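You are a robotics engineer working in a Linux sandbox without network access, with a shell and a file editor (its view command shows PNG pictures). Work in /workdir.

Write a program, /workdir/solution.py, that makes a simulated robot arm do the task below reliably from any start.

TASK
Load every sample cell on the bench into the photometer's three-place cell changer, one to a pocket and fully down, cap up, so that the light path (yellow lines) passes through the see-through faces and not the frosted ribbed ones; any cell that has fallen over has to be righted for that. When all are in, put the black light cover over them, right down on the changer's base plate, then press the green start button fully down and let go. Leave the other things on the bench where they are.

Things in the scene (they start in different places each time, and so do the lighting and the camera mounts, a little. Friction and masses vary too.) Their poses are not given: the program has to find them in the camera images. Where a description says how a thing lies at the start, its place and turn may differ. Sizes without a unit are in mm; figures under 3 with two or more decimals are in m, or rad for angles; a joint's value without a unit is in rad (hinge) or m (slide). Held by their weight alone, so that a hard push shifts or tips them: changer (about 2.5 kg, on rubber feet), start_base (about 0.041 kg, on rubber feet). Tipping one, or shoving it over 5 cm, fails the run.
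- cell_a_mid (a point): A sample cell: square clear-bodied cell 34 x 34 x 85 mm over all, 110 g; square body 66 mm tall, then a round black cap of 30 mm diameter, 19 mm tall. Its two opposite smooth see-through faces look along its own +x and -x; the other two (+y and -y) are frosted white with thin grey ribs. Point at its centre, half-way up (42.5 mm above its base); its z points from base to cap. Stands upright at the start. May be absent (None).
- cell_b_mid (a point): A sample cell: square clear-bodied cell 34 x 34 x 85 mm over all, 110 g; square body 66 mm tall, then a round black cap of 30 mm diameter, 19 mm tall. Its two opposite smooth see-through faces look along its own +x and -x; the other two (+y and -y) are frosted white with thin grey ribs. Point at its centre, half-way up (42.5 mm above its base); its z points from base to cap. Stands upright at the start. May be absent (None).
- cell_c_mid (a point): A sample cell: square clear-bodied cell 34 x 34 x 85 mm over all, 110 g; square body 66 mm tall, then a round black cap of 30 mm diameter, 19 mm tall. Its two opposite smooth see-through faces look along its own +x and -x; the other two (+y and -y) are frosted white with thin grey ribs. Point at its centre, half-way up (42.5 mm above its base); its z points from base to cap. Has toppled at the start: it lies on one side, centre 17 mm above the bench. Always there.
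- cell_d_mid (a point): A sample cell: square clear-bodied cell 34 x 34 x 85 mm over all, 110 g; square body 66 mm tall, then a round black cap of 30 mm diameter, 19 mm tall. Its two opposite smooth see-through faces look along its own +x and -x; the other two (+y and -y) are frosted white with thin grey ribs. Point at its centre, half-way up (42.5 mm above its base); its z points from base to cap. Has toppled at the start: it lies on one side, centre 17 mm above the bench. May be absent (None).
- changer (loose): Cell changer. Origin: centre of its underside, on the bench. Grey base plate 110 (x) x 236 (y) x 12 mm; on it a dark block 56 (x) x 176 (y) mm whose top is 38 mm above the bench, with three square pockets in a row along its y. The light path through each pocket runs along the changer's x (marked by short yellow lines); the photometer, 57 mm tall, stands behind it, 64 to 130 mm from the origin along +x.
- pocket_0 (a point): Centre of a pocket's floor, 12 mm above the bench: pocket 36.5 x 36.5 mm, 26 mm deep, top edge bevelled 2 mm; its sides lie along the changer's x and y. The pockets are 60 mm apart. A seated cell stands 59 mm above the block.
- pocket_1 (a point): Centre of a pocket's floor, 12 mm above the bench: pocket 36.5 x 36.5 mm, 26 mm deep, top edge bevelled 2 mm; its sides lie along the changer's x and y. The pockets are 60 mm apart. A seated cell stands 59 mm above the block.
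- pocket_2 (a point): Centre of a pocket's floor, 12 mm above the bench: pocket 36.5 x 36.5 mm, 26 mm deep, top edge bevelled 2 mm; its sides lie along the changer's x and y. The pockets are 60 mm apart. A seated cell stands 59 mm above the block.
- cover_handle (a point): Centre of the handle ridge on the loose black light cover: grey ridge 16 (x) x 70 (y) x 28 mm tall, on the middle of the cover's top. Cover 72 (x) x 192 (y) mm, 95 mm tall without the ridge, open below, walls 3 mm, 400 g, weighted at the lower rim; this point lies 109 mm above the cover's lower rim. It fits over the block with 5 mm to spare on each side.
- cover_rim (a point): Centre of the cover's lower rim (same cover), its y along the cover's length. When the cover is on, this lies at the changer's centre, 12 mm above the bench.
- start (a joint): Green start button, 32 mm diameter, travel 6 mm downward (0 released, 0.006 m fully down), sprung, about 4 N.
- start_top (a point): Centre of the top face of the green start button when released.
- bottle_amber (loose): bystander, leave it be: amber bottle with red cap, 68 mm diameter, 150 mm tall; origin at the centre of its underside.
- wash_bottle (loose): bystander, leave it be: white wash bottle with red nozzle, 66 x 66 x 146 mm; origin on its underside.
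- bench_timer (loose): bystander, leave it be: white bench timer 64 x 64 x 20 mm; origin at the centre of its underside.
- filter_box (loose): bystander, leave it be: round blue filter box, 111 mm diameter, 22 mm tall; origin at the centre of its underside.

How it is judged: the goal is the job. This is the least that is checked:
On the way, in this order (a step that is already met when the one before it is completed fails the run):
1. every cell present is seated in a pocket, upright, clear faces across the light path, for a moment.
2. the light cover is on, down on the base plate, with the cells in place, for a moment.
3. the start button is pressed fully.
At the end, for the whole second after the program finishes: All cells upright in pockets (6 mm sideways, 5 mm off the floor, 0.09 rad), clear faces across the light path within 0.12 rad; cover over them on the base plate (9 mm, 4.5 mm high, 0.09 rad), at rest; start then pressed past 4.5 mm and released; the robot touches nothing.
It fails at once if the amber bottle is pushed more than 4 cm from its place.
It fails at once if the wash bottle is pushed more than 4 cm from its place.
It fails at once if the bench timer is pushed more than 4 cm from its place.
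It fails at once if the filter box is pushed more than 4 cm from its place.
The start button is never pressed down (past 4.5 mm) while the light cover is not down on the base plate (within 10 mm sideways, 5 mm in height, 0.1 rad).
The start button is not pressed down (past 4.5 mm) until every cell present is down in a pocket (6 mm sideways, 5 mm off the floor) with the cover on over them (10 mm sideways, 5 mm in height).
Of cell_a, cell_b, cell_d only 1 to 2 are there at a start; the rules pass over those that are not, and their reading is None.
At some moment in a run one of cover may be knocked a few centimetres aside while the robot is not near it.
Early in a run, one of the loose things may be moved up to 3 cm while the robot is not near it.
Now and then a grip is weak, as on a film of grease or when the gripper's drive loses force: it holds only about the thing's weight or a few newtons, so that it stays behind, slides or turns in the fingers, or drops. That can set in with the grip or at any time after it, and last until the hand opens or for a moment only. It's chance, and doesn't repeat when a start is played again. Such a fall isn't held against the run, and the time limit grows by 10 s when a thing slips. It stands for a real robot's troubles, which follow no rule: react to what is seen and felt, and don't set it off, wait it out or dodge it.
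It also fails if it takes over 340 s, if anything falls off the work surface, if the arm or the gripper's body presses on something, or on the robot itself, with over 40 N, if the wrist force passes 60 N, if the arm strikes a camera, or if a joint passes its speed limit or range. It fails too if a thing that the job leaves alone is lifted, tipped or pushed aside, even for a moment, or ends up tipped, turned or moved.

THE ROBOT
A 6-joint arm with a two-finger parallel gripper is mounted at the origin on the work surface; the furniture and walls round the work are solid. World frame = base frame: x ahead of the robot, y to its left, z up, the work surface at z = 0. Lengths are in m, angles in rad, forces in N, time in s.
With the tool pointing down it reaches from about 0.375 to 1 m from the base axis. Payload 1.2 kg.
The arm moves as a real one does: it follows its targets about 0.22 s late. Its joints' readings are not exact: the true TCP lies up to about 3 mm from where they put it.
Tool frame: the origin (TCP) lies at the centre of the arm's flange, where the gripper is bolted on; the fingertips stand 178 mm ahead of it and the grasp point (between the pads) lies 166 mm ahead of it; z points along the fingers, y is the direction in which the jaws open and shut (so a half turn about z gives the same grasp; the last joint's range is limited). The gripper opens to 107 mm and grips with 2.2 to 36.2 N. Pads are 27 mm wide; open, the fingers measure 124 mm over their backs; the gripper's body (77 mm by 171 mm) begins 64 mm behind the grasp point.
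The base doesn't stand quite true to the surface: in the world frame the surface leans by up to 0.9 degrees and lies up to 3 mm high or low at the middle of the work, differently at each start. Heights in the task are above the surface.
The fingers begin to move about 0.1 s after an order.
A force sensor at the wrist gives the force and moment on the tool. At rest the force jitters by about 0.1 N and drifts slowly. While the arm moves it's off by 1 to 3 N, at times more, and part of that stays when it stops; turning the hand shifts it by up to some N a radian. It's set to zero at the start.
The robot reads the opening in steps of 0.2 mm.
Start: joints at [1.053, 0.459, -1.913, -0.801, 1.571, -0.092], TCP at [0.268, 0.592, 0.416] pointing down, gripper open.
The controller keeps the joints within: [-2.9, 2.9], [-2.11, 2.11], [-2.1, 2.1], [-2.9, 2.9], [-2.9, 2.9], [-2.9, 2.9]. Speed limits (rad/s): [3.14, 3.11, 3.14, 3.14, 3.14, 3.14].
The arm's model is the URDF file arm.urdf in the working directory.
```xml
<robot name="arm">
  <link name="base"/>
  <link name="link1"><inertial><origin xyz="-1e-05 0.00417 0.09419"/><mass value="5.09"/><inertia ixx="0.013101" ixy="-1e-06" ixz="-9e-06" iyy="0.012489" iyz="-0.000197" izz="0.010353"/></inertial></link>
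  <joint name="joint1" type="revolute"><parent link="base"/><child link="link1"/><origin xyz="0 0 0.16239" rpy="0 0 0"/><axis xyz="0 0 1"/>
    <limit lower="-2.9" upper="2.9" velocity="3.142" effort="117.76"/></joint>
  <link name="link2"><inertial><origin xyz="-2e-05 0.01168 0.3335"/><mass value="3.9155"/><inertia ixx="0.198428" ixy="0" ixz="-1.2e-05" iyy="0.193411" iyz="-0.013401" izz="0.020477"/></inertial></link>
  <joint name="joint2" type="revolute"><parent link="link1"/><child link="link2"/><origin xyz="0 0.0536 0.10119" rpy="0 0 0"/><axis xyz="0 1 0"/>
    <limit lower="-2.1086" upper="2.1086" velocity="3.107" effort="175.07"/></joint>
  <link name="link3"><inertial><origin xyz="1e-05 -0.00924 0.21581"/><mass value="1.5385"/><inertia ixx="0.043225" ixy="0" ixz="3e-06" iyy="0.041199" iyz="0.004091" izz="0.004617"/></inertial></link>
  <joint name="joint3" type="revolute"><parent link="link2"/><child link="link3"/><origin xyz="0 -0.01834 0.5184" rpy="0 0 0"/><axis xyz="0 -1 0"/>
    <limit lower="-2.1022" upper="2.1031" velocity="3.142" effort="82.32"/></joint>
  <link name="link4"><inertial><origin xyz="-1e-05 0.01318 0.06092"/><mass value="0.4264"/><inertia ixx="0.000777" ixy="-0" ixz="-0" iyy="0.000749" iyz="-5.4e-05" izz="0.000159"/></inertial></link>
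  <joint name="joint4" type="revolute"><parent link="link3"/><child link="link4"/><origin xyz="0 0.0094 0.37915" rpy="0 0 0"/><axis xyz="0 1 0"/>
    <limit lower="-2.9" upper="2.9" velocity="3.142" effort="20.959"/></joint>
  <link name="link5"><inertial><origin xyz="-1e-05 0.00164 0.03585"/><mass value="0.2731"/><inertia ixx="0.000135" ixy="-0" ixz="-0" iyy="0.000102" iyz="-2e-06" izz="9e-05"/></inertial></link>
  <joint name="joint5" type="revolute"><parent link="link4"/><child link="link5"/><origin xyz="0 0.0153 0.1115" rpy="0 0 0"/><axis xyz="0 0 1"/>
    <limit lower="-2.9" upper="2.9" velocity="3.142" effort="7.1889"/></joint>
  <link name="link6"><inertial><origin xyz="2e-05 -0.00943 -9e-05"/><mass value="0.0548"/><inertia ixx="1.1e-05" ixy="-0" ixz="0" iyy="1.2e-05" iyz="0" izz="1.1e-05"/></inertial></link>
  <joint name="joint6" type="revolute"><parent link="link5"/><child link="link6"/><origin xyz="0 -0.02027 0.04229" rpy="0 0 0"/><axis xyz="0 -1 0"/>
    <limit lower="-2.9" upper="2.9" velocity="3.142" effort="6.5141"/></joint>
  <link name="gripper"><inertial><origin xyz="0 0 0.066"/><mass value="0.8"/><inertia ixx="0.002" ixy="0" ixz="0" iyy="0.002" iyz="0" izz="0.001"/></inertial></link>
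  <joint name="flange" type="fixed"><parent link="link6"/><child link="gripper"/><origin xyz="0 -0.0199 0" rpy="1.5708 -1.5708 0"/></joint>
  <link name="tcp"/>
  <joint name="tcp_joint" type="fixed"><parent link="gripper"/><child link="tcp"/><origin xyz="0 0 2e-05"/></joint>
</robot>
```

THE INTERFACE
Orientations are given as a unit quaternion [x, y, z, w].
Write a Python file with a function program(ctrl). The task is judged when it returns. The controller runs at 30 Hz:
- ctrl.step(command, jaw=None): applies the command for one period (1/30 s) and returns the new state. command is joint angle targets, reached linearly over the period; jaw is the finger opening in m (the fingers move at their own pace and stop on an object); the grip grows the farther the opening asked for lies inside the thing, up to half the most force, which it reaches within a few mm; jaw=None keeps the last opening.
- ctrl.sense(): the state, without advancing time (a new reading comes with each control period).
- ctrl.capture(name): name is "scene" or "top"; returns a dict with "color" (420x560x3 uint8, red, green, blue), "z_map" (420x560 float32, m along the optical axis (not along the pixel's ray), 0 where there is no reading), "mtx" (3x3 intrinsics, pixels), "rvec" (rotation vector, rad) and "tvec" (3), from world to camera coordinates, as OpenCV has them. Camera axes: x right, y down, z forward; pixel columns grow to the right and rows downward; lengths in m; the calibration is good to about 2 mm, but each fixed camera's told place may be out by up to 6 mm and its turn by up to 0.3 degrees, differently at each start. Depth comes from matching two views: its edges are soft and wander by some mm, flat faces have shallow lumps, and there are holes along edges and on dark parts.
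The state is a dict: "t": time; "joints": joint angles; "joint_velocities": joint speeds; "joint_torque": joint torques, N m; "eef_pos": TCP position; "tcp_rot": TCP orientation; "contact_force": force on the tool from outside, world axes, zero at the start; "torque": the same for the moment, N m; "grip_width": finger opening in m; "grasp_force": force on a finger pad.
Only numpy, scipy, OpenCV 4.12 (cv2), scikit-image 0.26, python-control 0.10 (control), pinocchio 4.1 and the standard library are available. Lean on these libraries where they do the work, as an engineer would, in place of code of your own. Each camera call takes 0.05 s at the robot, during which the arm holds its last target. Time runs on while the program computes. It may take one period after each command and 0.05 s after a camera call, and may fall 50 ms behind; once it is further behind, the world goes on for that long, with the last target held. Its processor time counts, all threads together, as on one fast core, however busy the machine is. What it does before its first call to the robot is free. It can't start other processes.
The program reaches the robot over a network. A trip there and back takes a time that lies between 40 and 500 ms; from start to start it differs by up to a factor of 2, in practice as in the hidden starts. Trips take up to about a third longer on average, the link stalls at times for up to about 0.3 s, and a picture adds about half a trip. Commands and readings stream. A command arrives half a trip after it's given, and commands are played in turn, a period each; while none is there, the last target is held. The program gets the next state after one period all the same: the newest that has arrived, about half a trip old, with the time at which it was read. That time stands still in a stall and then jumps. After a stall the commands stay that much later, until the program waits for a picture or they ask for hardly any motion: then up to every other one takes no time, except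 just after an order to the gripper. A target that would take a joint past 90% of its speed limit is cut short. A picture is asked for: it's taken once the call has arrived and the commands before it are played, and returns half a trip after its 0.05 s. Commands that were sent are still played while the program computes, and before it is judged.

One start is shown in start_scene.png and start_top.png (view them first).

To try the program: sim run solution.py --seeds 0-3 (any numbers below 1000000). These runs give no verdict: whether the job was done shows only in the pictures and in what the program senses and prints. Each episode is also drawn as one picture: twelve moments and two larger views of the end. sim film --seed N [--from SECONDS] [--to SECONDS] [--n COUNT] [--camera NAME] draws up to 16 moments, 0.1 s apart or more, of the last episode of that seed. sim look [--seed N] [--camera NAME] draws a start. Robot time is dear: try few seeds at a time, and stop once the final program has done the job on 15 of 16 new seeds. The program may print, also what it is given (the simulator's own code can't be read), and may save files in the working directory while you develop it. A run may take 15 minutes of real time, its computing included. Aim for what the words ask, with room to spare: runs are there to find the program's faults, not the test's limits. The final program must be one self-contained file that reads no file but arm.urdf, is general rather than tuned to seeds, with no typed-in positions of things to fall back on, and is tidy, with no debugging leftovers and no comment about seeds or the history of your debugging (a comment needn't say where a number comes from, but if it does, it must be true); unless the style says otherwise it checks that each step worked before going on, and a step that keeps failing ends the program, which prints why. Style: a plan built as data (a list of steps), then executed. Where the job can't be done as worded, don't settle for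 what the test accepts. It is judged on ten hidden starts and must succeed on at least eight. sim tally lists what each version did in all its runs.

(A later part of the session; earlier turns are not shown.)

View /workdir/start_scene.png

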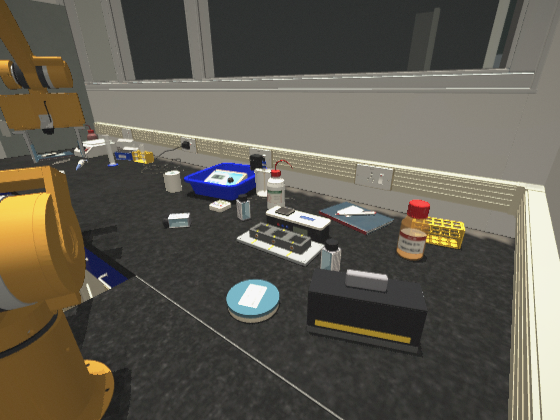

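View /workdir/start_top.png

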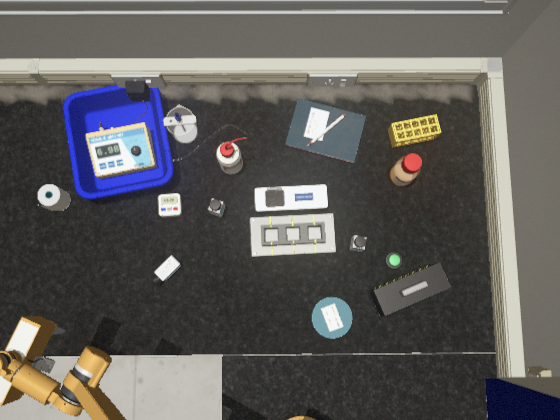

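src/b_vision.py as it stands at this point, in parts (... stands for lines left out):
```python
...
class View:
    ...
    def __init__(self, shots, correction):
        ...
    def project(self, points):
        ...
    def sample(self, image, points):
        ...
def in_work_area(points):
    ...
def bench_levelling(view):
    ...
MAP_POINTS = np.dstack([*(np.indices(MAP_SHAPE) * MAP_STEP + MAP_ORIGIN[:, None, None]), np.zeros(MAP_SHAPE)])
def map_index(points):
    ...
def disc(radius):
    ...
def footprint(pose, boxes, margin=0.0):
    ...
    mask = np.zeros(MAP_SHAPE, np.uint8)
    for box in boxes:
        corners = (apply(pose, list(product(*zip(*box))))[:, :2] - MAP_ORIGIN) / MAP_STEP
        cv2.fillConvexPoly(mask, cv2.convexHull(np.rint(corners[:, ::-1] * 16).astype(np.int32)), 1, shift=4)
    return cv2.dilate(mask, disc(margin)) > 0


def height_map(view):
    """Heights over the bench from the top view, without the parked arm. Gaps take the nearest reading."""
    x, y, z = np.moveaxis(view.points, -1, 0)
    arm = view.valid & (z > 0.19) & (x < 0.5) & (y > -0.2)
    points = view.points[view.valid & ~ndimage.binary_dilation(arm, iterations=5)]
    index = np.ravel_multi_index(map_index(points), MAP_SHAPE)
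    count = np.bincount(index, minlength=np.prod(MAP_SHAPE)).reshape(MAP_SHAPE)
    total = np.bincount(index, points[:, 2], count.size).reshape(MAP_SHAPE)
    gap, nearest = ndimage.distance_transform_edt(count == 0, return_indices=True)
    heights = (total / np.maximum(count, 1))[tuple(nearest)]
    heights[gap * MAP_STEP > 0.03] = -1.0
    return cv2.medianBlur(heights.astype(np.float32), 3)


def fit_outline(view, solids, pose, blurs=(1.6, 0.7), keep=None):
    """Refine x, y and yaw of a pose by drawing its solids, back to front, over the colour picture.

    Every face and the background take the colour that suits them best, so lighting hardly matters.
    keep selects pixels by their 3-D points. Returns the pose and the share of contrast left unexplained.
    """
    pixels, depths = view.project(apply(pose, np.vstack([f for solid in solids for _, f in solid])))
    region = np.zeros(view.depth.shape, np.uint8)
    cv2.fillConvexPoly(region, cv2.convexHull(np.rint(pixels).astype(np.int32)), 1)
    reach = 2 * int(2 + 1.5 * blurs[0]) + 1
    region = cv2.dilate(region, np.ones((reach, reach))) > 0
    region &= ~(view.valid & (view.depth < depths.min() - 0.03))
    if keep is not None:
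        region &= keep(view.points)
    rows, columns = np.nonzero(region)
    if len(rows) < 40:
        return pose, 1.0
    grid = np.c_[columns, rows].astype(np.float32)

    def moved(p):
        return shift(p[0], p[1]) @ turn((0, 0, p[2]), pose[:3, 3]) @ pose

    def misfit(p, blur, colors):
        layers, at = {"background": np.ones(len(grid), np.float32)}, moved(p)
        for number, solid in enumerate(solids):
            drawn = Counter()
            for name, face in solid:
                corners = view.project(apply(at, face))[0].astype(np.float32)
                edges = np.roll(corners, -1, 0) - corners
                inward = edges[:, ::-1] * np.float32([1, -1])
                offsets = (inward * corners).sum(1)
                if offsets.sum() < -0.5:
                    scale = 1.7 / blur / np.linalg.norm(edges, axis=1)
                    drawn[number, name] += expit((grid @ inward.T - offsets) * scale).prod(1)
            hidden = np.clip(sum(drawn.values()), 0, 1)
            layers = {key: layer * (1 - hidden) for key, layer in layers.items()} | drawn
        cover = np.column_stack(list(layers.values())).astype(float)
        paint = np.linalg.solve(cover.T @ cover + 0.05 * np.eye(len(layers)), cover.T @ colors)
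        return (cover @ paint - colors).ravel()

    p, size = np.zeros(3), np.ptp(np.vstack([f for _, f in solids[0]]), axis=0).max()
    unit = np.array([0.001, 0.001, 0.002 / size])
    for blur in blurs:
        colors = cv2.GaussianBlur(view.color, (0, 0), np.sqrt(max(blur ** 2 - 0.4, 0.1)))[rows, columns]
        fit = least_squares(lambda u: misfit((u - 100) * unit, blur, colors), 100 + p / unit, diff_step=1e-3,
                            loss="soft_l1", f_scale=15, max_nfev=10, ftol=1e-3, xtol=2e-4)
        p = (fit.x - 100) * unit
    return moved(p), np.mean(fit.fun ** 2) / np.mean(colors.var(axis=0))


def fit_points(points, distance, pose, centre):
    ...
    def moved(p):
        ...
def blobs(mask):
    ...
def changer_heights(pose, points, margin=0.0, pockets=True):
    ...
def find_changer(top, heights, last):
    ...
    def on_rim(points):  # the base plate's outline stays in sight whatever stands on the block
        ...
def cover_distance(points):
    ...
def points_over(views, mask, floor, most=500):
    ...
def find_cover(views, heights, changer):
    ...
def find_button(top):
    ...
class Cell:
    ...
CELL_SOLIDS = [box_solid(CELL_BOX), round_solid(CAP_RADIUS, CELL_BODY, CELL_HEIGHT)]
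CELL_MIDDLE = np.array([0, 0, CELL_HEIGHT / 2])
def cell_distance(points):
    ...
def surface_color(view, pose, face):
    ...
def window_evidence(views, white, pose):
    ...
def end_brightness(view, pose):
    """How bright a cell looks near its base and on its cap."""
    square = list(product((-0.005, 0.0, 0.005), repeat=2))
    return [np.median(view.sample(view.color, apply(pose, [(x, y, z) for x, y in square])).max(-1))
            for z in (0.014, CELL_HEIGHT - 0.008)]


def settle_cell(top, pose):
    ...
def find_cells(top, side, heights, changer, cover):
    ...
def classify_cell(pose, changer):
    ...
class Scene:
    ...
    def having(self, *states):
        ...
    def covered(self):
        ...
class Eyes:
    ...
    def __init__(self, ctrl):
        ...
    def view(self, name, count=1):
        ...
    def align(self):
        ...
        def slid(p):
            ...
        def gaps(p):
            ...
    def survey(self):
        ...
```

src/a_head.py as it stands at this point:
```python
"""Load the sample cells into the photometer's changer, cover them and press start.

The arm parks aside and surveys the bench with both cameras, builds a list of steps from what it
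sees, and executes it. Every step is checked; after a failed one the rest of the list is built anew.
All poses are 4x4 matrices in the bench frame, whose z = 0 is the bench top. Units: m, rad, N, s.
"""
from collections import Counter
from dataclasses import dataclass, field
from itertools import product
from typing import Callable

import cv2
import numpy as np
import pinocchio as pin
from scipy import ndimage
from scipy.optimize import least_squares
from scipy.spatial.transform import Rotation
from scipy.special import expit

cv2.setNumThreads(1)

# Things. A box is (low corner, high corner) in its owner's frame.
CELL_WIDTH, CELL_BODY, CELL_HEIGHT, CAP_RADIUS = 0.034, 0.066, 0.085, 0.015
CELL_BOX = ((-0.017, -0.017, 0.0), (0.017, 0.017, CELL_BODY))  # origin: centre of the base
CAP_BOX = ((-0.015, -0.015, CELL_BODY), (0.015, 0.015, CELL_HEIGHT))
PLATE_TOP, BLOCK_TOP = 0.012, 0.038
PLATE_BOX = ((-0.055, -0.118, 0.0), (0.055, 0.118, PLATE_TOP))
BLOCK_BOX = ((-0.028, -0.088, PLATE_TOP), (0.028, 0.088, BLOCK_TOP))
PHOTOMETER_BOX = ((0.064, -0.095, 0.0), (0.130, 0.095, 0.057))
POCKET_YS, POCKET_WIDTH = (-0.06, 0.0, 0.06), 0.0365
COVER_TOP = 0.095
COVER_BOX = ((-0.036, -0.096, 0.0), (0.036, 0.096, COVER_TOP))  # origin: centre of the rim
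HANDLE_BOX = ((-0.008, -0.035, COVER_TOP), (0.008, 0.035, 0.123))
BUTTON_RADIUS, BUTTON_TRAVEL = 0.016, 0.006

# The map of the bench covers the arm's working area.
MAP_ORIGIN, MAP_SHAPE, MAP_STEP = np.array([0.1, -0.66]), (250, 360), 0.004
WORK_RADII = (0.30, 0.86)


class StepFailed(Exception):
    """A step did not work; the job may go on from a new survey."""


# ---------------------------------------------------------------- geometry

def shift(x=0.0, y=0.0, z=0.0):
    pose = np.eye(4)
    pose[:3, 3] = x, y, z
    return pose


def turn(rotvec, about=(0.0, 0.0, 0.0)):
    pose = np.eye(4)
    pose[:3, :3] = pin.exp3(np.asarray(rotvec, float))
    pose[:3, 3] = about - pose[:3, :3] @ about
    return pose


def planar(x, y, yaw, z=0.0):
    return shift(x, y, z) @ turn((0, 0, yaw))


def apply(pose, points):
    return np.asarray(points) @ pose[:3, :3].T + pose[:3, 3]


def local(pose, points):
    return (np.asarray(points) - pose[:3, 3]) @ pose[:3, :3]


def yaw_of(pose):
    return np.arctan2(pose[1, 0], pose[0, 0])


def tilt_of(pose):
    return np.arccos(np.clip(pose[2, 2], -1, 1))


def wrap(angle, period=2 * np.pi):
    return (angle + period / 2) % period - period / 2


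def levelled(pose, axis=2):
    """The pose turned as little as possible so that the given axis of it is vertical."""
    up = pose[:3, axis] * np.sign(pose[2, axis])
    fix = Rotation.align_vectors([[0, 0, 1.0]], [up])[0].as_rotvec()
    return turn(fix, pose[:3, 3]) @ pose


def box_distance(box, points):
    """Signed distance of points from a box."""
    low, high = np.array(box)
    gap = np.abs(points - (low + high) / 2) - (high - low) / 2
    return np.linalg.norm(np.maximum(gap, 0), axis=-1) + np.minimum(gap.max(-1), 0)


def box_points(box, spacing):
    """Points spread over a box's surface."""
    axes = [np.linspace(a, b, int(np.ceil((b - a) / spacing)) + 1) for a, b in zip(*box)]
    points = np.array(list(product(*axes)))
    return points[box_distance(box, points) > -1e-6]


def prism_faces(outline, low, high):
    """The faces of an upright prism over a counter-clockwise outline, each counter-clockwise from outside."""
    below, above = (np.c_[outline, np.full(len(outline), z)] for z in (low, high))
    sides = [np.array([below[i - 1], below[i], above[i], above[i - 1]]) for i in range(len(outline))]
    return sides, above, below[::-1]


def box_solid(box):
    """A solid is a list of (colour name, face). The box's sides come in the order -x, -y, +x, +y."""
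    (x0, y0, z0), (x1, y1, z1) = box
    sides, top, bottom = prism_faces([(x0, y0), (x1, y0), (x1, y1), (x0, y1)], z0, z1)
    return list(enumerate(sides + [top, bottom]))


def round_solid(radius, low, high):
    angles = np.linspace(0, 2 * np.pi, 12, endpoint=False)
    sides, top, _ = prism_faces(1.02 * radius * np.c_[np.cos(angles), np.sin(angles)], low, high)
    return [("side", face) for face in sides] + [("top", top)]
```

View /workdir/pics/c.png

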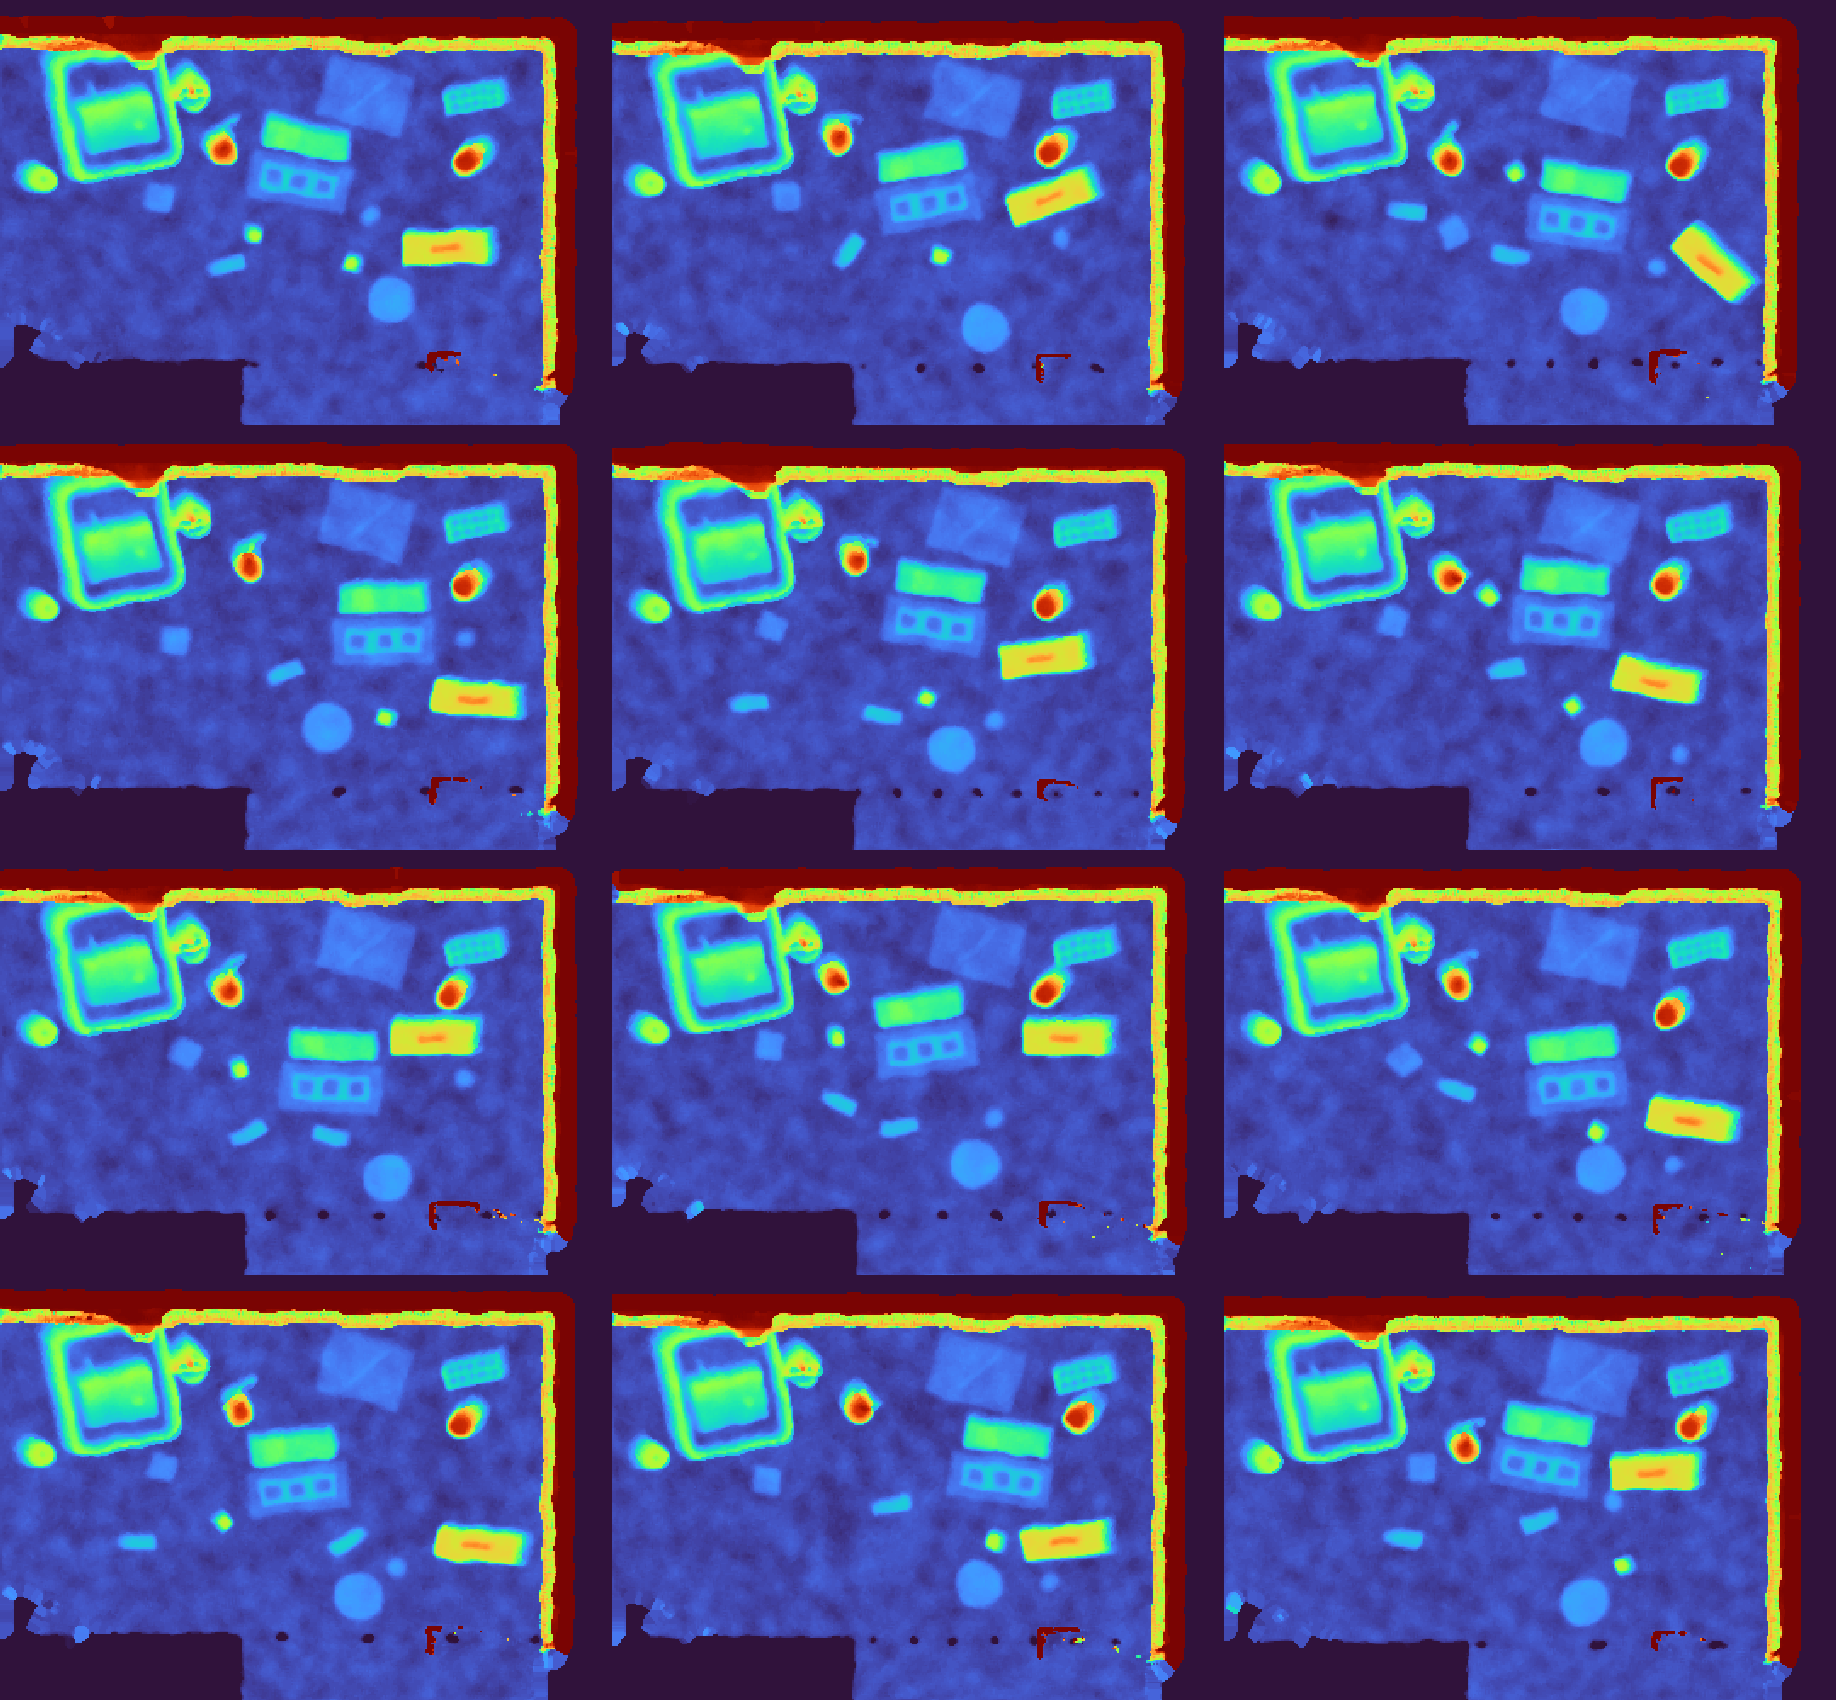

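```bash
cd /workdir; python3 - <<'E'
s=open('src/b_vision.py').read()
a=s.index('def height_map');b=s.index('def fit_outline')
s=s[:a]+'''def height_map(view):
    """Heights over the bench from the top view, without the parked arm and what hangs overhead; -1 where unseen."""
    x, _, z = np.moveaxis(view.points, -1, 0)
    aloft = view.valid & (x < 0.5) & (z > np.where(view.points[..., 1] > 0.3, 0.19, 0.3))
    points = view.points[view.valid & ~ndimage.binary_dilation(aloft & (x < 0.4), iterations=5)]
    index = np.ravel_multi_index(map_index(points), MAP_SHAPE)
    count = np.bincount(index, minlength=np.prod(MAP_SHAPE)).reshape(MAP_SHAPE)
    total = np.bincount(index, points[:, 2], count.size).reshape(MAP_SHAPE)
    gap, nearest = ndimage.distance_transform_edt(count == 0, return_indices=True)
    heights = (total / np.maximum(count, 1))[tuple(nearest)]
    heights[gap * MAP_STEP > 0.03] = -1.0
    heights = cv2.medianBlur(heights.astype(np.float32), 3)

    # The wash bottle's red nozzle is too thin for the depth picture, so it is put in by its colour.
    red = (view.color[..., 0] > 1.7 * view.color[..., 1:].max(-1)) & (view.color[..., 0] > 70)
    labels, _ = ndimage.label(red, np.ones((3, 3)))
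    tall = view.smooth & red & (z > 0.13)
    nozzle = np.isin(labels, labels[tall]) & ~ndimage.binary_dilation(tall, iterations=2)
    rays, eye = view.rays[nozzle] @ view.pose[:3, :3].T, view.pose[:3, 3]
    np.maximum.at(heights, map_index(eye + rays * (NOZZLE_TOP - 0.01 - eye[2]) / rays[:, 2:]), NOZZLE_TOP)
    return heights


'''+s[b:]
s=s.replace('''    aloft = view.valid & (x < 0.5) & (z > np.where(view.points[..., 1] > 0.3, 0.19, 0.3))
    points = view.points[view.valid & ~ndimage.binary_dilation(aloft & (x < 0.4), iterations=5)]''','''    aloft = view.valid & (x < 0.4) & (z > 0.19)
    points = view.points[view.valid & ~ndimage.binary_dilation(aloft, iterations=5)]''')
s+='''    def moved_since(self, scene):
        """Whether something that stood on the bench has left its place. The arm can only hide things."""
        before, now = scene.side, self.view("scene")
        things = before.smooth & in_work_area(before.points) & (before.points[..., 2] > 0.008) & (before.points[..., 2] < 0.16)
        gone = (things & now.valid & (now.depth > before.depth + 0.012)).astype(np.uint8)
        count = cv2.morphologyEx(gone, cv2.MORPH_OPEN, np.ones((2, 2))).sum()
        DEBUG("gone", gone.sum(), count)
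        return count > 12


'''
s=s.replace('cells)\n\n\n    def moved_since','cells)\n\n    def moved_since')
open('src/b_vision.py','w').write(s)
s=open('src/a_head.py').read()
s=s.replace('0.016, 0.006\n','0.016, 0.006\nNOZZLE_TOP = 0.175\n')
open('src/a_head.py','w').write(s)
E
cat > src/d_run.py <<'E'
# ---------------------------------------------------------------- moving the arm

PERIOD = 1 / 30
FREE_SPEED, CARRY_SPEED, NEAR_SPEED = 0.7, 0.3, 0.15    # peak tool speeds
JOINT_SPEEDS = np.array([1.4, 1.4, 1.6, 1.8, 1.8, 2.2])
COLLISION_FORCE = 14.0


class GripLost(StepFailed):
    """The thing in the hand is no longer held as it was."""


class Arm:
    def __init__(self, ctrl, kin):
        self.ctrl, self.kin = ctrl, kin
        self.state = ctrl.sense()
        self.q = np.array(self.state["joints"])     # the last target
        self.jaw = self.state["grip_width"]
        self.held_width = None
        self.forces = deque([np.zeros(3)], maxlen=6)

    @property
    def pose(self):
        """The tool pose by the joints' readings."""
        return self.kin.tool(np.asarray(self.state["joints"]))

    def force(self, count=6):
        return np.mean(list(self.forces)[-count:], axis=0)

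    def tick(self, q=None):
        self.q = self.q if q is None else q
        self.state = self.ctrl.step(self.q, self.jaw)
        self.forces.append(np.asarray(self.state["contact_force"]))
        LOG(self)
        if self.held_width is not None and self.state["grip_width"] < self.held_width - 0.006:
            self.held_width = None
            raise GripLost("the thing slipped out of the fingers")

    def wait(self, seconds):
        for _ in range(round(seconds / PERIOD)):
            self.tick()

    def wait_for(self, condition, seconds):
        for _ in range(round(seconds / PERIOD)):
            if condition():
                return True
            self.tick()
        return False

    def settle(self, tolerance=0.0006):
        """Wait until the arm has caught up with its target."""
        self.wait_for(lambda: np.abs(self.state["joints"] - self.q).max() < tolerance, 1.5)

    def move(self, *paths, speed=FREE_SPEED, guarded=True):
        """Follow joint paths as one motion from rest to rest, stopping if the hand runs into something."""
        path = np.vstack([self.q, *paths])
        tools = np.array([self.kin.tool(q)[:3, 3] for q in path])
        spans = np.maximum(np.abs(np.diff(path, axis=0) / JOINT_SPEEDS).max(1),
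                           np.linalg.norm(np.diff(tools, axis=0), axis=1) / speed)
        knots = np.r_[0, np.cumsum(spans + 1e-9)]
        ramp = np.hanning(15)[1:-1]
        pace = np.convolve(np.ones(int(knots[-1] / PERIOD) + 1), ramp / ramp.sum())
        rest = self.force()
        for u in np.cumsum(pace) / pace.sum() * knots[-1]:
            self.tick(np.array([np.interp(u, knots, joint) for joint in path.T]))
            if guarded and np.linalg.norm(self.force(2) - rest) > COLLISION_FORCE:
                self.tick(np.array(self.state["joints"]))
                raise StepFailed("the hand ran into something")

    def go(self, pose, speed=NEAR_SPEED, guarded=True):
        path = self.kin.line(self.q, pose)
        if path is None:
            raise StepFailed("a pose is out of reach")
        self.move(path, speed=speed, guarded=guarded)

    def feel(self, direction, distance, speed, limit, rest=None, watch=None):
        """Creep along a direction until the force against it passes a limit, and stop where that happened.

        speed is a number or a function of the distance gone. Returns whether it touched.
        """
        start, rest = self.kin.tool(self.q), self.force() if rest is None else rest
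        gone, waited, stamp = 0.0, 0, None
        while waited < 20:
            fresh, stamp = self.state["t"] != stamp, self.state["t"]
            if fresh:  # no further into the unknown while the link is stalled
                gone = min(distance, gone + (speed(gone) if callable(speed) else speed) * PERIOD)
                waited += gone == distance
            q = self.kin.solve(shift(*np.multiply(direction, gone)) @ start, self.q, margin=0.0)
            if q is None:
                raise StepFailed("a pose is out of reach")
            self.tick(q)
            if watch:
                watch()
            if (rest - self.force(2)) @ direction > limit:
                reached = (self.pose[:3, 3] - start[:3, 3]) @ direction
                self.tick(self.kin.solve(shift(*np.multiply(direction, reached)) @ start, self.q, margin=0.0))
                return True
        return False

    def set_jaw(self, opening):
        self.held_width, self.jaw = None, opening
        self.wait_for(lambda: abs(self.state["grip_width"] - opening) < 0.002, 1.5)

    def grip(self, width):
        """Close gently on a thing, so that it centres without being knocked, and check that it is there."""
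        for self.jaw in np.arange(self.jaw, width - 0.012, -0.06 * PERIOD):
            self.tick()
        self.wait(0.55)
        DEBUG("grip", self.state["t"], self.state["grip_width"], self.state["grasp_force"])
        if abs(self.state["grip_width"] - width) > 0.003:
            raise StepFailed(f"the fingers closed to {1000 * self.state['grip_width']:.0f} mm, not {1000 * width:.0f} mm")
        self.held_width = width

    def approach(self, way, opening):
        """From the parking place to the hover."""
        self.jaw = opening
        self.move(way.travel[::-1])
        self.move(way.climb[::-1], speed=CARRY_SPEED)

    def withdraw(self, way):
        self.move(way.rise, way.climb, speed=CARRY_SPEED)
        self.move(way.travel)

    def escape(self):
        """Straight up from wherever a step broke off, then to the parking place."""
        self.wait(0.3)
        pose = self.kin.tool(self.q)
        for height in np.arange(pose[2, 3] + 0.04, TRAVEL_HEIGHT + 0.06, 0.04):
            path = self.kin.line(self.q, self.kin.within_reach(raised(pose, height)))
            if path is None:
                break
            self.move(path, speed=CARRY_SPEED, guarded=False)
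        self.move(joint_line(self.q, PARK))


# ---------------------------------------------------------------- the steps

DOWN = np.array([0, 0, -1.0])
MOST_FAILURES = 5


class Job:
    """The skills. Each starts and ends with the arm parked and raises StepFailed if it does not work."""

    def __init__(self, ctrl):
        self.kin = Kinematics()
        self.arm, self.eyes = Arm(ctrl, self.kin), Eyes(ctrl)
        self.scene = None
        self.cell_count = 0
        self.calibrated = self.started = False

    def begin(self):
        self.arm.move(joint_line(self.arm.q, PARK))
        self.arm.settle(0.02)
        self.eyes.align()
        self.kin.world_from_bench = self.eyes.world_from_bench
        self.look()

    def look(self):
        self.arm.settle(0.05)
        self.scene = self.eyes.survey()
        self.cell_count = max(self.cell_count, len(self.scene.cells))
        SNAP(self)

    def confirm_scene(self):
        if self.eyes.moved_since(self.scene):
            raise StepFailed("something has moved since the survey")

    def calibrate(self):
        """Find the offset between the top camera and the arm by touching the changer from three sides."""
        arm, changer = self.arm, self.scene.changer
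        way_in, touches, way_out = required(plan_probing(self.kin, self.scene), "touch the changer")
        arm.approach(way_in, 0.0)
        self.confirm_scene()
        offset = np.zeros(3)
        for paths, direction in [([way_in.rise[::-1]], touches[0][1]), *touches[1:]]:
            for path in paths:
                arm.move(path, speed=CARRY_SPEED)
            arm.settle(0.002)
            start = self.kin.tool(arm.q)
            if not arm.feel(direction, 2 * PROBE_GAP, 0.007, 3.0):
                raise StepFailed("the fingers did not find the changer")
            offset += direction * ((arm.pose[:3, 3] - start[:3, 3]) @ direction - PROBE_GAP)
            arm.go(start, guarded=False)
        arm.withdraw(way_out)
        self.look()
        change = np.linalg.norm(apply(self.scene.changer, BLOCK_BOX) - apply(changer, BLOCK_BOX), axis=1).max()
        DEBUG("offset", offset, "changer moved", change)
        if change > 0.0025:
            raise StepFailed("the changer moved while it was being touched")
        self.kin.world_from_bench = self.kin.world_from_bench @ shift(*offset)
        self.calibrated = True

    def carry_out(self, transfer, put_down):
        arm = self.arm
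        arm.approach(transfer.pick, transfer.grasp.opening)
        self.confirm_scene()
        arm.move(transfer.pick.rise[::-1], speed=NEAR_SPEED)
        arm.settle()
        try:
            arm.grip(transfer.grasp.width)
            for path, speed in zip(transfer.carry, (NEAR_SPEED, CARRY_SPEED, NEAR_SPEED)):
                arm.move(path, speed=speed)
            arm.settle()
            put_down(transfer.place)
        finally:
            arm.set_jaw(transfer.release)
        arm.withdraw(Access(transfer.leave.rise[2:], transfer.leave.climb, transfer.leave.travel))
        self.look()

    def set_down(self, place):
        """Lower the thing until the bench takes it."""
        height = self.kin.tool(self.arm.q)[2, 3] - place[2, 3]
        touched = self.arm.feel(DOWN, height + 0.008, 0.008, 3.0)
        DEBUG("set down", touched, self.arm.pose[2, 3] - place[2, 3])
        self.arm.wait(0.2)

    def insert(self, place, weight, stride):
        """Lower the thing into a pocket, or over the block, stepping aside whenever it catches."""
        arm, depth = self.arm, BLOCK_TOP - PLATE_TOP
        rest = arm.force()
        search = iter([(0, 1), (0, -1), (1, 0), (-1, 0), (1, 1), (-1, -1), (1, -1), (-1, 1)])
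        for _ in range(10):
            top = self.kin.tool(arm.q)[2, 3] - place[2, 3]
            touched = arm.feel(DOWN, top + 0.004, lambda gone: 0.014 if 0.009 < top - gone < depth - 0.006 else 0.008,
                               weight + 4.0, rest)
            arm.wait(0.1)
            push, height = arm.force(3) - rest, arm.pose[2, 3] - place[2, 3]
            DEBUG("insert", arm.state["t"], touched, "height", height, "push", push, "torque", arm.state["torque"], "off", arm.pose[:2, 3] - place[:2, 3])
            sideways = np.linalg.norm(push[:2])
            if height < 0.003 or (height < depth - 0.005 and sideways < 2.5):
                arm.wait(0.2)
                return
            if sideways > max(2.0, 0.25 * push[2]):
                aside = self.kin.tool(arm.q)[:2, 3] - place[:2, 3] + push[:2] / sideways * stride / 2
            else:
                aside = self.scene.changer[:2, :2] @ next(search, (0, 0)) * stride
            arm.go(shift(z=0.003) @ self.kin.tool(arm.q), guarded=False)
            arm.go(shift(*aside, height + 0.003) @ place)
        raise StepFailed("the thing does not go down")

    def right_cell(self):
        fallen = self.scene.having("misfit", "fallen")
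        self.carry_out(first(plan_standing(self.kin, self.scene, cell) for cell in fallen), self.set_down)
        if len(self.scene.having("misfit", "fallen")) >= len(fallen):
            raise StepFailed("the cell is not standing yet")

    def load_cell(self):
        standing, seated = self.scene.having("standing"), len(self.scene.having("seated"))
        transfer = next(filter(None, (plan_loading(self.kin, self.scene, cell) for cell in standing)), None)
        if transfer is None:
            self.carry_out(first(plan_standing(self.kin, self.scene, cell) for cell in standing), self.set_down)
            raise StepFailed("the cell had to be moved to where there is room first")
        self.carry_out(transfer, lambda place: self.insert(INJECT(place), 1.1, 0.003))
        if len(self.scene.having("seated")) <= seated:
            raise StepFailed("the cell is not seated")

    def put_cover_on(self):
        if len(self.scene.having("seated")) < self.cell_count:
            raise StepFailed("a cell is not in its pocket")
        if self.scene.cover is None:
            raise StepFailed("the cover is not in sight")
        transfer = required(plan_covering(self.kin, self.scene), "carry the cover")
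        self.carry_out(transfer, lambda place: self.insert(place, 4.0, 0.005))
        if not self.scene.covered:
            raise StepFailed("the cover is not down on the base plate")

    def press_start(self):
        arm = self.arm
        if not self.scene.covered:
            raise StepFailed("the cover is not on")
        if self.scene.button is None:
            raise StepFailed("the start button is not in sight")
        way = required(plan_pressing(self.kin, self.scene), "reach the start button")
        arm.approach(way, 0.0)
        self.confirm_scene()
        arm.move(way.rise[::-1], speed=NEAR_SPEED)
        arm.settle()
        rest, trace = arm.force(), []
        bottomed = arm.feel(DOWN, 0.024, 0.006, 10.0, rest, lambda: trace.append((arm.pose[2, 3], (arm.force(2) - rest)[2])))
        arm.wait(0.3)
        DEBUG("press", self.scene.button, np.array(trace)[::3].T * [[1000], [1]])
        heights, forces = np.array(trace).T
        travel = heights[forces < 0.8].min(initial=1.0) - heights[-1]
        DEBUG("travel", travel)
        arm.withdraw(way)
        self.look()
        if not bottomed or travel < 0.5 * BUTTON_TRAVEL:
            raise StepFailed("the button did not go down")
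        self.started = True


def required(motion, purpose):
    if not motion:
        raise StepFailed(f"there is no clear way to {purpose}")
    return motion


def first(transfers):
    return required(next(filter(None, transfers), None), "move a cell")


@dataclass
class Step:
    name: str
    action: Callable


def make_plan(job):
    """What is left to do, as a list of steps."""
    scene = job.scene
    load, right = Step("load a cell", job.load_cell), Step("right a cell", job.right_cell)
    plan = [] if job.calibrated else [Step("touch the changer", job.calibrate)]
    if not scene.covered:
        plan += [load] * len(scene.having("standing"))
        plan += [right, load] * len(scene.having("misfit", "fallen"))
        plan += [Step("put the cover on", job.put_cover_on)]
    return plan + [Step("press start", job.press_start)]


def program(ctrl):
    job = Job(ctrl)
    job.begin()
    plan, failures = make_plan(job), Counter()
    while plan:
        step = plan.pop(0)
        try:
            step.action()
            failures[step.name] = 0
            print(f"{job.arm.state['t']:5.1f} s  {step.name}: done")
        except StepFailed as reason:
            failures[step.name] += 1
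            print(f"{job.arm.state['t']:5.1f} s  {step.name}: {reason}")
            if np.abs(job.arm.q - PARK).max() > 0.01:
                job.arm.escape()
            if failures[step.name] == MOST_FAILURES:
                print(f"Giving up: '{step.name}' failed {MOST_FAILURES} times running.")
                return
            job.look()
            plan = make_plan(job)
    print("The cells are loaded and covered, and start has been pressed.")
E
sed -i 's/from collections import Counter/from collections import Counter, deque/; s/import dataclass, field/import dataclass/' src/a_head.py
cat > dev/hooks.py <<'E'

# ---- development hooks
import pickle as _pk, os as _os, time as _tm
np.set_printoptions(precision=4,suppress=True,linewidth=200)
_L={'log':[],'snaps':[],'shots':[]}
def DEBUG(*a):
    if a[0] in('cell?','   evidence'):return
    print('      ',*[np.round(x,4) if isinstance(x,(float,np.ndarray,np.floating)) else x for x in a])
def LOG(arm): _L['log'].append((arm.q,arm.jaw,arm.state))
def INJECT(p): return p
def SNAP(job):
    sc=job.scene
    print('       survey',[(c.state,np.round(c.pose[:3,3],3).tolist()) for c in sc.cells],'cover',None if sc.cover is None else np.round(local(sc.changer,sc.cover[:3,3]),4),sc.covered)
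    _L['snaps'].append(dict(t=job.arm.state['t'],shots=_L['shots'][-4:],corr=job.eyes.corrections,changer=sc.changer,wfb=job.kin.world_from_bench))
class _C:
    def __init__(s,c):s.c=c;s.step=c.step;s.sense=c.sense
    def capture(s,n):
        d=s.c.capture(n);_L['shots']=_L['shots'][-8:]+[(n,d)];return d
_program=program
def program(ctrl):
    try:_program(_C(ctrl))
    finally:
        _pk.dump({k:_L[k] for k in('log','snaps')},open('/workdir/data/run_%d_%d.pkl'%(_tm.time(),_os.getpid()),'wb'))
E
cat > dev/run.sh <<'E'
#!/bin/bash
# usage: run.sh seed [extra hook file]
cd /workdir; f=dev/dbg_$1.py; cat src/?_*.py dev/hooks.py $2 | sed "s|data/run_%d_%d.pkl'%(_tm.time(),_os.getpid())|data/run_$1.pkl'|" > $f
sim run $f --seeds $1-$1 > data/out_$1.txt 2>&1; rm $f
E
chmod +x dev/run.sh; time dev/run.sh 0; cat data/out_0.txt
```

```text
seed 0: stopped at 124.26 s: the program stopped with an error, or used up its computing time (124.26 s, 5.38 s of it while the program computed)
  peaks (forces smoothed over 0.04 s; joint_speed as a share of its limit): {'wrist_N': 10.12, 'joint_speed': 0.7}
  printed:
    Traceback (most recent call last):
      File "/workdir/dev/dbg_0.py", line 1313, in program
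        step.action()
        ~~~~~~~~~~~^^
      File "/workdir/dev/dbg_0.py", line 1249, in put_cover_on
        self.carry_out(transfer, lambda place: self.insert(place, 4.0, 0.005))
        ~~~~~~~~~~~~~~^^^^^^^^^^^^^^^^^^^^^^^^^^^^^^^^^^^^^^^^^^^^^^^^^^^^^^^^
      File "/workdir/dev/dbg_0.py", line 1194, in carry_out
        self.look()
        ~~~~~~~~~^^
      File "/workdir/dev/dbg_0.py", line 1146, in look
        self.scene = self.eyes.survey()
                     ~~~~~~~~~~~~~~~~^^
      File "/workdir/dev/dbg_0.py", line 572, in survey
        changer = self.changer = find_changer(top, heights, self.changer)
                                 ~~~~~~~~~~~~^^^^^^^^^^^^^^^^^^^^^^^^^^^^
      File "/workdir/dev/dbg_0.py", line 312, in find_changer
        raise StepFailed("the changer is not in sight")
    program.StepFailed: the changer is not in sight
    
    During handling of the above exception, another exception occurred:
    
    Traceback (most recent call last):
      File "/workdir/dev/dbg_0.py", line 1347, in program
        try:_program(_C(ctrl))
            ~~~~~~~~^^^^^^^^^^
      File "/workdir/dev/dbg_0.py", line 1324, in program
        job.look()
        ~~~~~~~~^^
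      File "/workdir/dev/dbg_0.py", line 1146, in look
        self.scene = self.eyes.survey()
                     ~~~~~~~~~~~~~~~~^^
      File "/workdir/dev/dbg_0.py", line 572, in survey
        changer = self.changer = find_changer(top, heights, self.changer)
                                 ~~~~~~~~~~~~^^^^^^^^^^^^^^^^^^^^^^^^^^^^
      File "/workdir/dev/dbg_0.py", line 312, in find_changer
        raise StepFailed("the changer is not in sight")
    program.StepFailed: the changer is not in sight
           align [0.0043 0.0047 0.0026]
           survey [('fallen', [0.486, 0.205, 0.017]), ('standing', [0.477, -0.047, -0.0]), ('standing', [0.546, 0.18, -0.0])] cover [-0.0871 -0.365   0.    ] False
           probing room 0.8 [0.     0.03   0.054  1.5708] [ 0.     -0.1175  0.024   1.5708] [-0.0575  0.03    0.024   3.1416]
           gone 0 0
           survey [('fallen', [0.486, 0.205, 0.017]), ('standing', [0.477, -0.047, 0.0]), ('standing', [0.546, 0.18, 0.0])] cover [-0.0871 -0.365   0.    ] False
           offset [-0.004  -0.0001 -0.0017] changer moved 0.0
     24.8 s  touch the changer: done
           transfer room 1.0 from [ 0.4766 -0.0466  0.    ] to [0.6835 0.1366 0.012 ] tilts 0.0 0.0 open 0.064 q [-0.2297  0.9308 -1.6277  2.1538 -1.5795 -1.4518] [ 0.1085  1.2654 -0.7075  2.7366 -1.579  -1.2652] level 0.124
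           gone 5 0
           grip 31.5833 0.034 17.9994
           insert 39.55 True height -0.001 push [-0.2097 -0.3776  9.6689] torque [-0.1192  0.0589 -0.0042] off [ 0. -0.]
           survey [('fallen', [0.486, 0.205, 0.017]), ('standing', [0.546, 0.18, -0.0]), ('seated', [0.681, 0.133, 0.012])] cover [-0.0871 -0.365   0.    ] False
     42.5 s  load a cell: done
           transfer room 1.0 from [ 0.5464  0.1797 -0.    ] to [0.66   0.0189 0.012 ] tilts 0.0 0.0 open 0.064 q [ 0.2112  1.0463 -1.2945  2.3679 -1.5786 -2.6974] [-0.0663  1.1801 -0.9193  2.6115 -1.5793 -1.4399] level 0.124
           gone 0 0
           grip 49.2 0.034 18.0485
           insert 56.8 True height -0.0003 push [1.0369 0.5659 8.3763] torque [-0.0343 -0.142  -0.0063] off [-0.      0.0001]
           survey [('fallen', [0.486, 0.205, 0.017]), ('seated', [0.661, 0.019, 0.012]), ('seated', [0.685, 0.136, 0.012])] cover [-0.0617 -0.411   0.    ] False
     59.9 s  load a cell: done
           transfer room 1.0 from [0.486  0.2052 0.017 ] to [0.54  0.156 0.   ] tilts 0.5236 1.0472 open 0.064 q [ 0.552   1.1494 -1.319   2.3979 -1.0763 -1.2465] [-0.1667  1.2456 -1.3723  2.3777 -2.6028 -1.9001] level 0.078
           gone 1 0
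           grip 66.3167 0.0339 18.0882
           set down True 0.0019
           survey [('standing', [0.542, 0.155, 0.0]), ('seated', [0.661, 0.019, 0.012]), ('seated', [0.685, 0.135, 0.012])] cover [-0.0617 -0.411   0.    ] False
     74.5 s  right a cell: done
           transfer room 1.0 from [0.5423 0.1554 0.    ] to [0.6718 0.0777 0.012 ] tilts 0.0 0.0 open 0.064 q [ 0.17    1.0309 -1.3364  2.3417 -1.5788 -1.3905] [ 0.0231  1.2142 -0.8337  2.6623 -1.5792 -1.3504] level 0.144
           gone 2 0
           grip 80.6917 0.034 4.0864
     82.2 s  load a cell: the thing slipped out of the fingers
           survey [('standing', [0.543, 0.155, 0.0]), ('seated', [0.659, 0.019, 0.012]), ('seated', [0.681, 0.133, 0.012])] cover [-0.0617 -0.4111  0.    ] False
           transfer room 1.0 from [0.5426 0.1554 0.    ] to [0.6718 0.0777 0.012 ] tilts 0.0 0.0 open 0.064 q [ 0.1699  1.0312 -1.3356  2.3422 -1.5788  1.7652] [ 0.0231  1.2142 -0.8338  2.6622 -1.5792  1.7911] level 0.144
           gone 4 0
           grip 91.7417 0.0339 18.0943
           insert 100.3417 False height -0.004 push [-0.2219 -0.421   2.4192] torque [ 0.0095  0.1085 -0.0005] off [-0.  0.]
           survey [('seated', [0.661, 0.019, 0.012]), ('seated', [0.673, 0.076, 0.012]), ('seated', [0.681, 0.133, 0.012])] cover [-0.0617 -0.411   0.    ] False
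    103.4 s  load a cell: done
           transfer room 1.0 from [ 0.5307 -0.3132  0.    ] to [0.6718 0.0777 0.012 ] tilts 0.0 0.0 open 0.046 q [-0.6387  1.0456 -1.1106  2.5596 -1.5788  0.9154] [ 0.0224  1.1472 -0.8195  2.7435 -1.5792  1.7904] level 0.246
           gone 5 0
           grip 109.95 0.0159 18.1004
           insert 119.8167 True height -0.0004 push [-0.2449 -0.355  12.7354] torque [-0.0675  0.0451  0.0028] off [-0. -0.]
    122.7 s  put the cover on: the changer is not in sight
seed 0 drawn, picture: /workdir/pics/film_15_0.png
1 run

real	2m23.933s
user	0m0.043s
sys	0m0.009s
```

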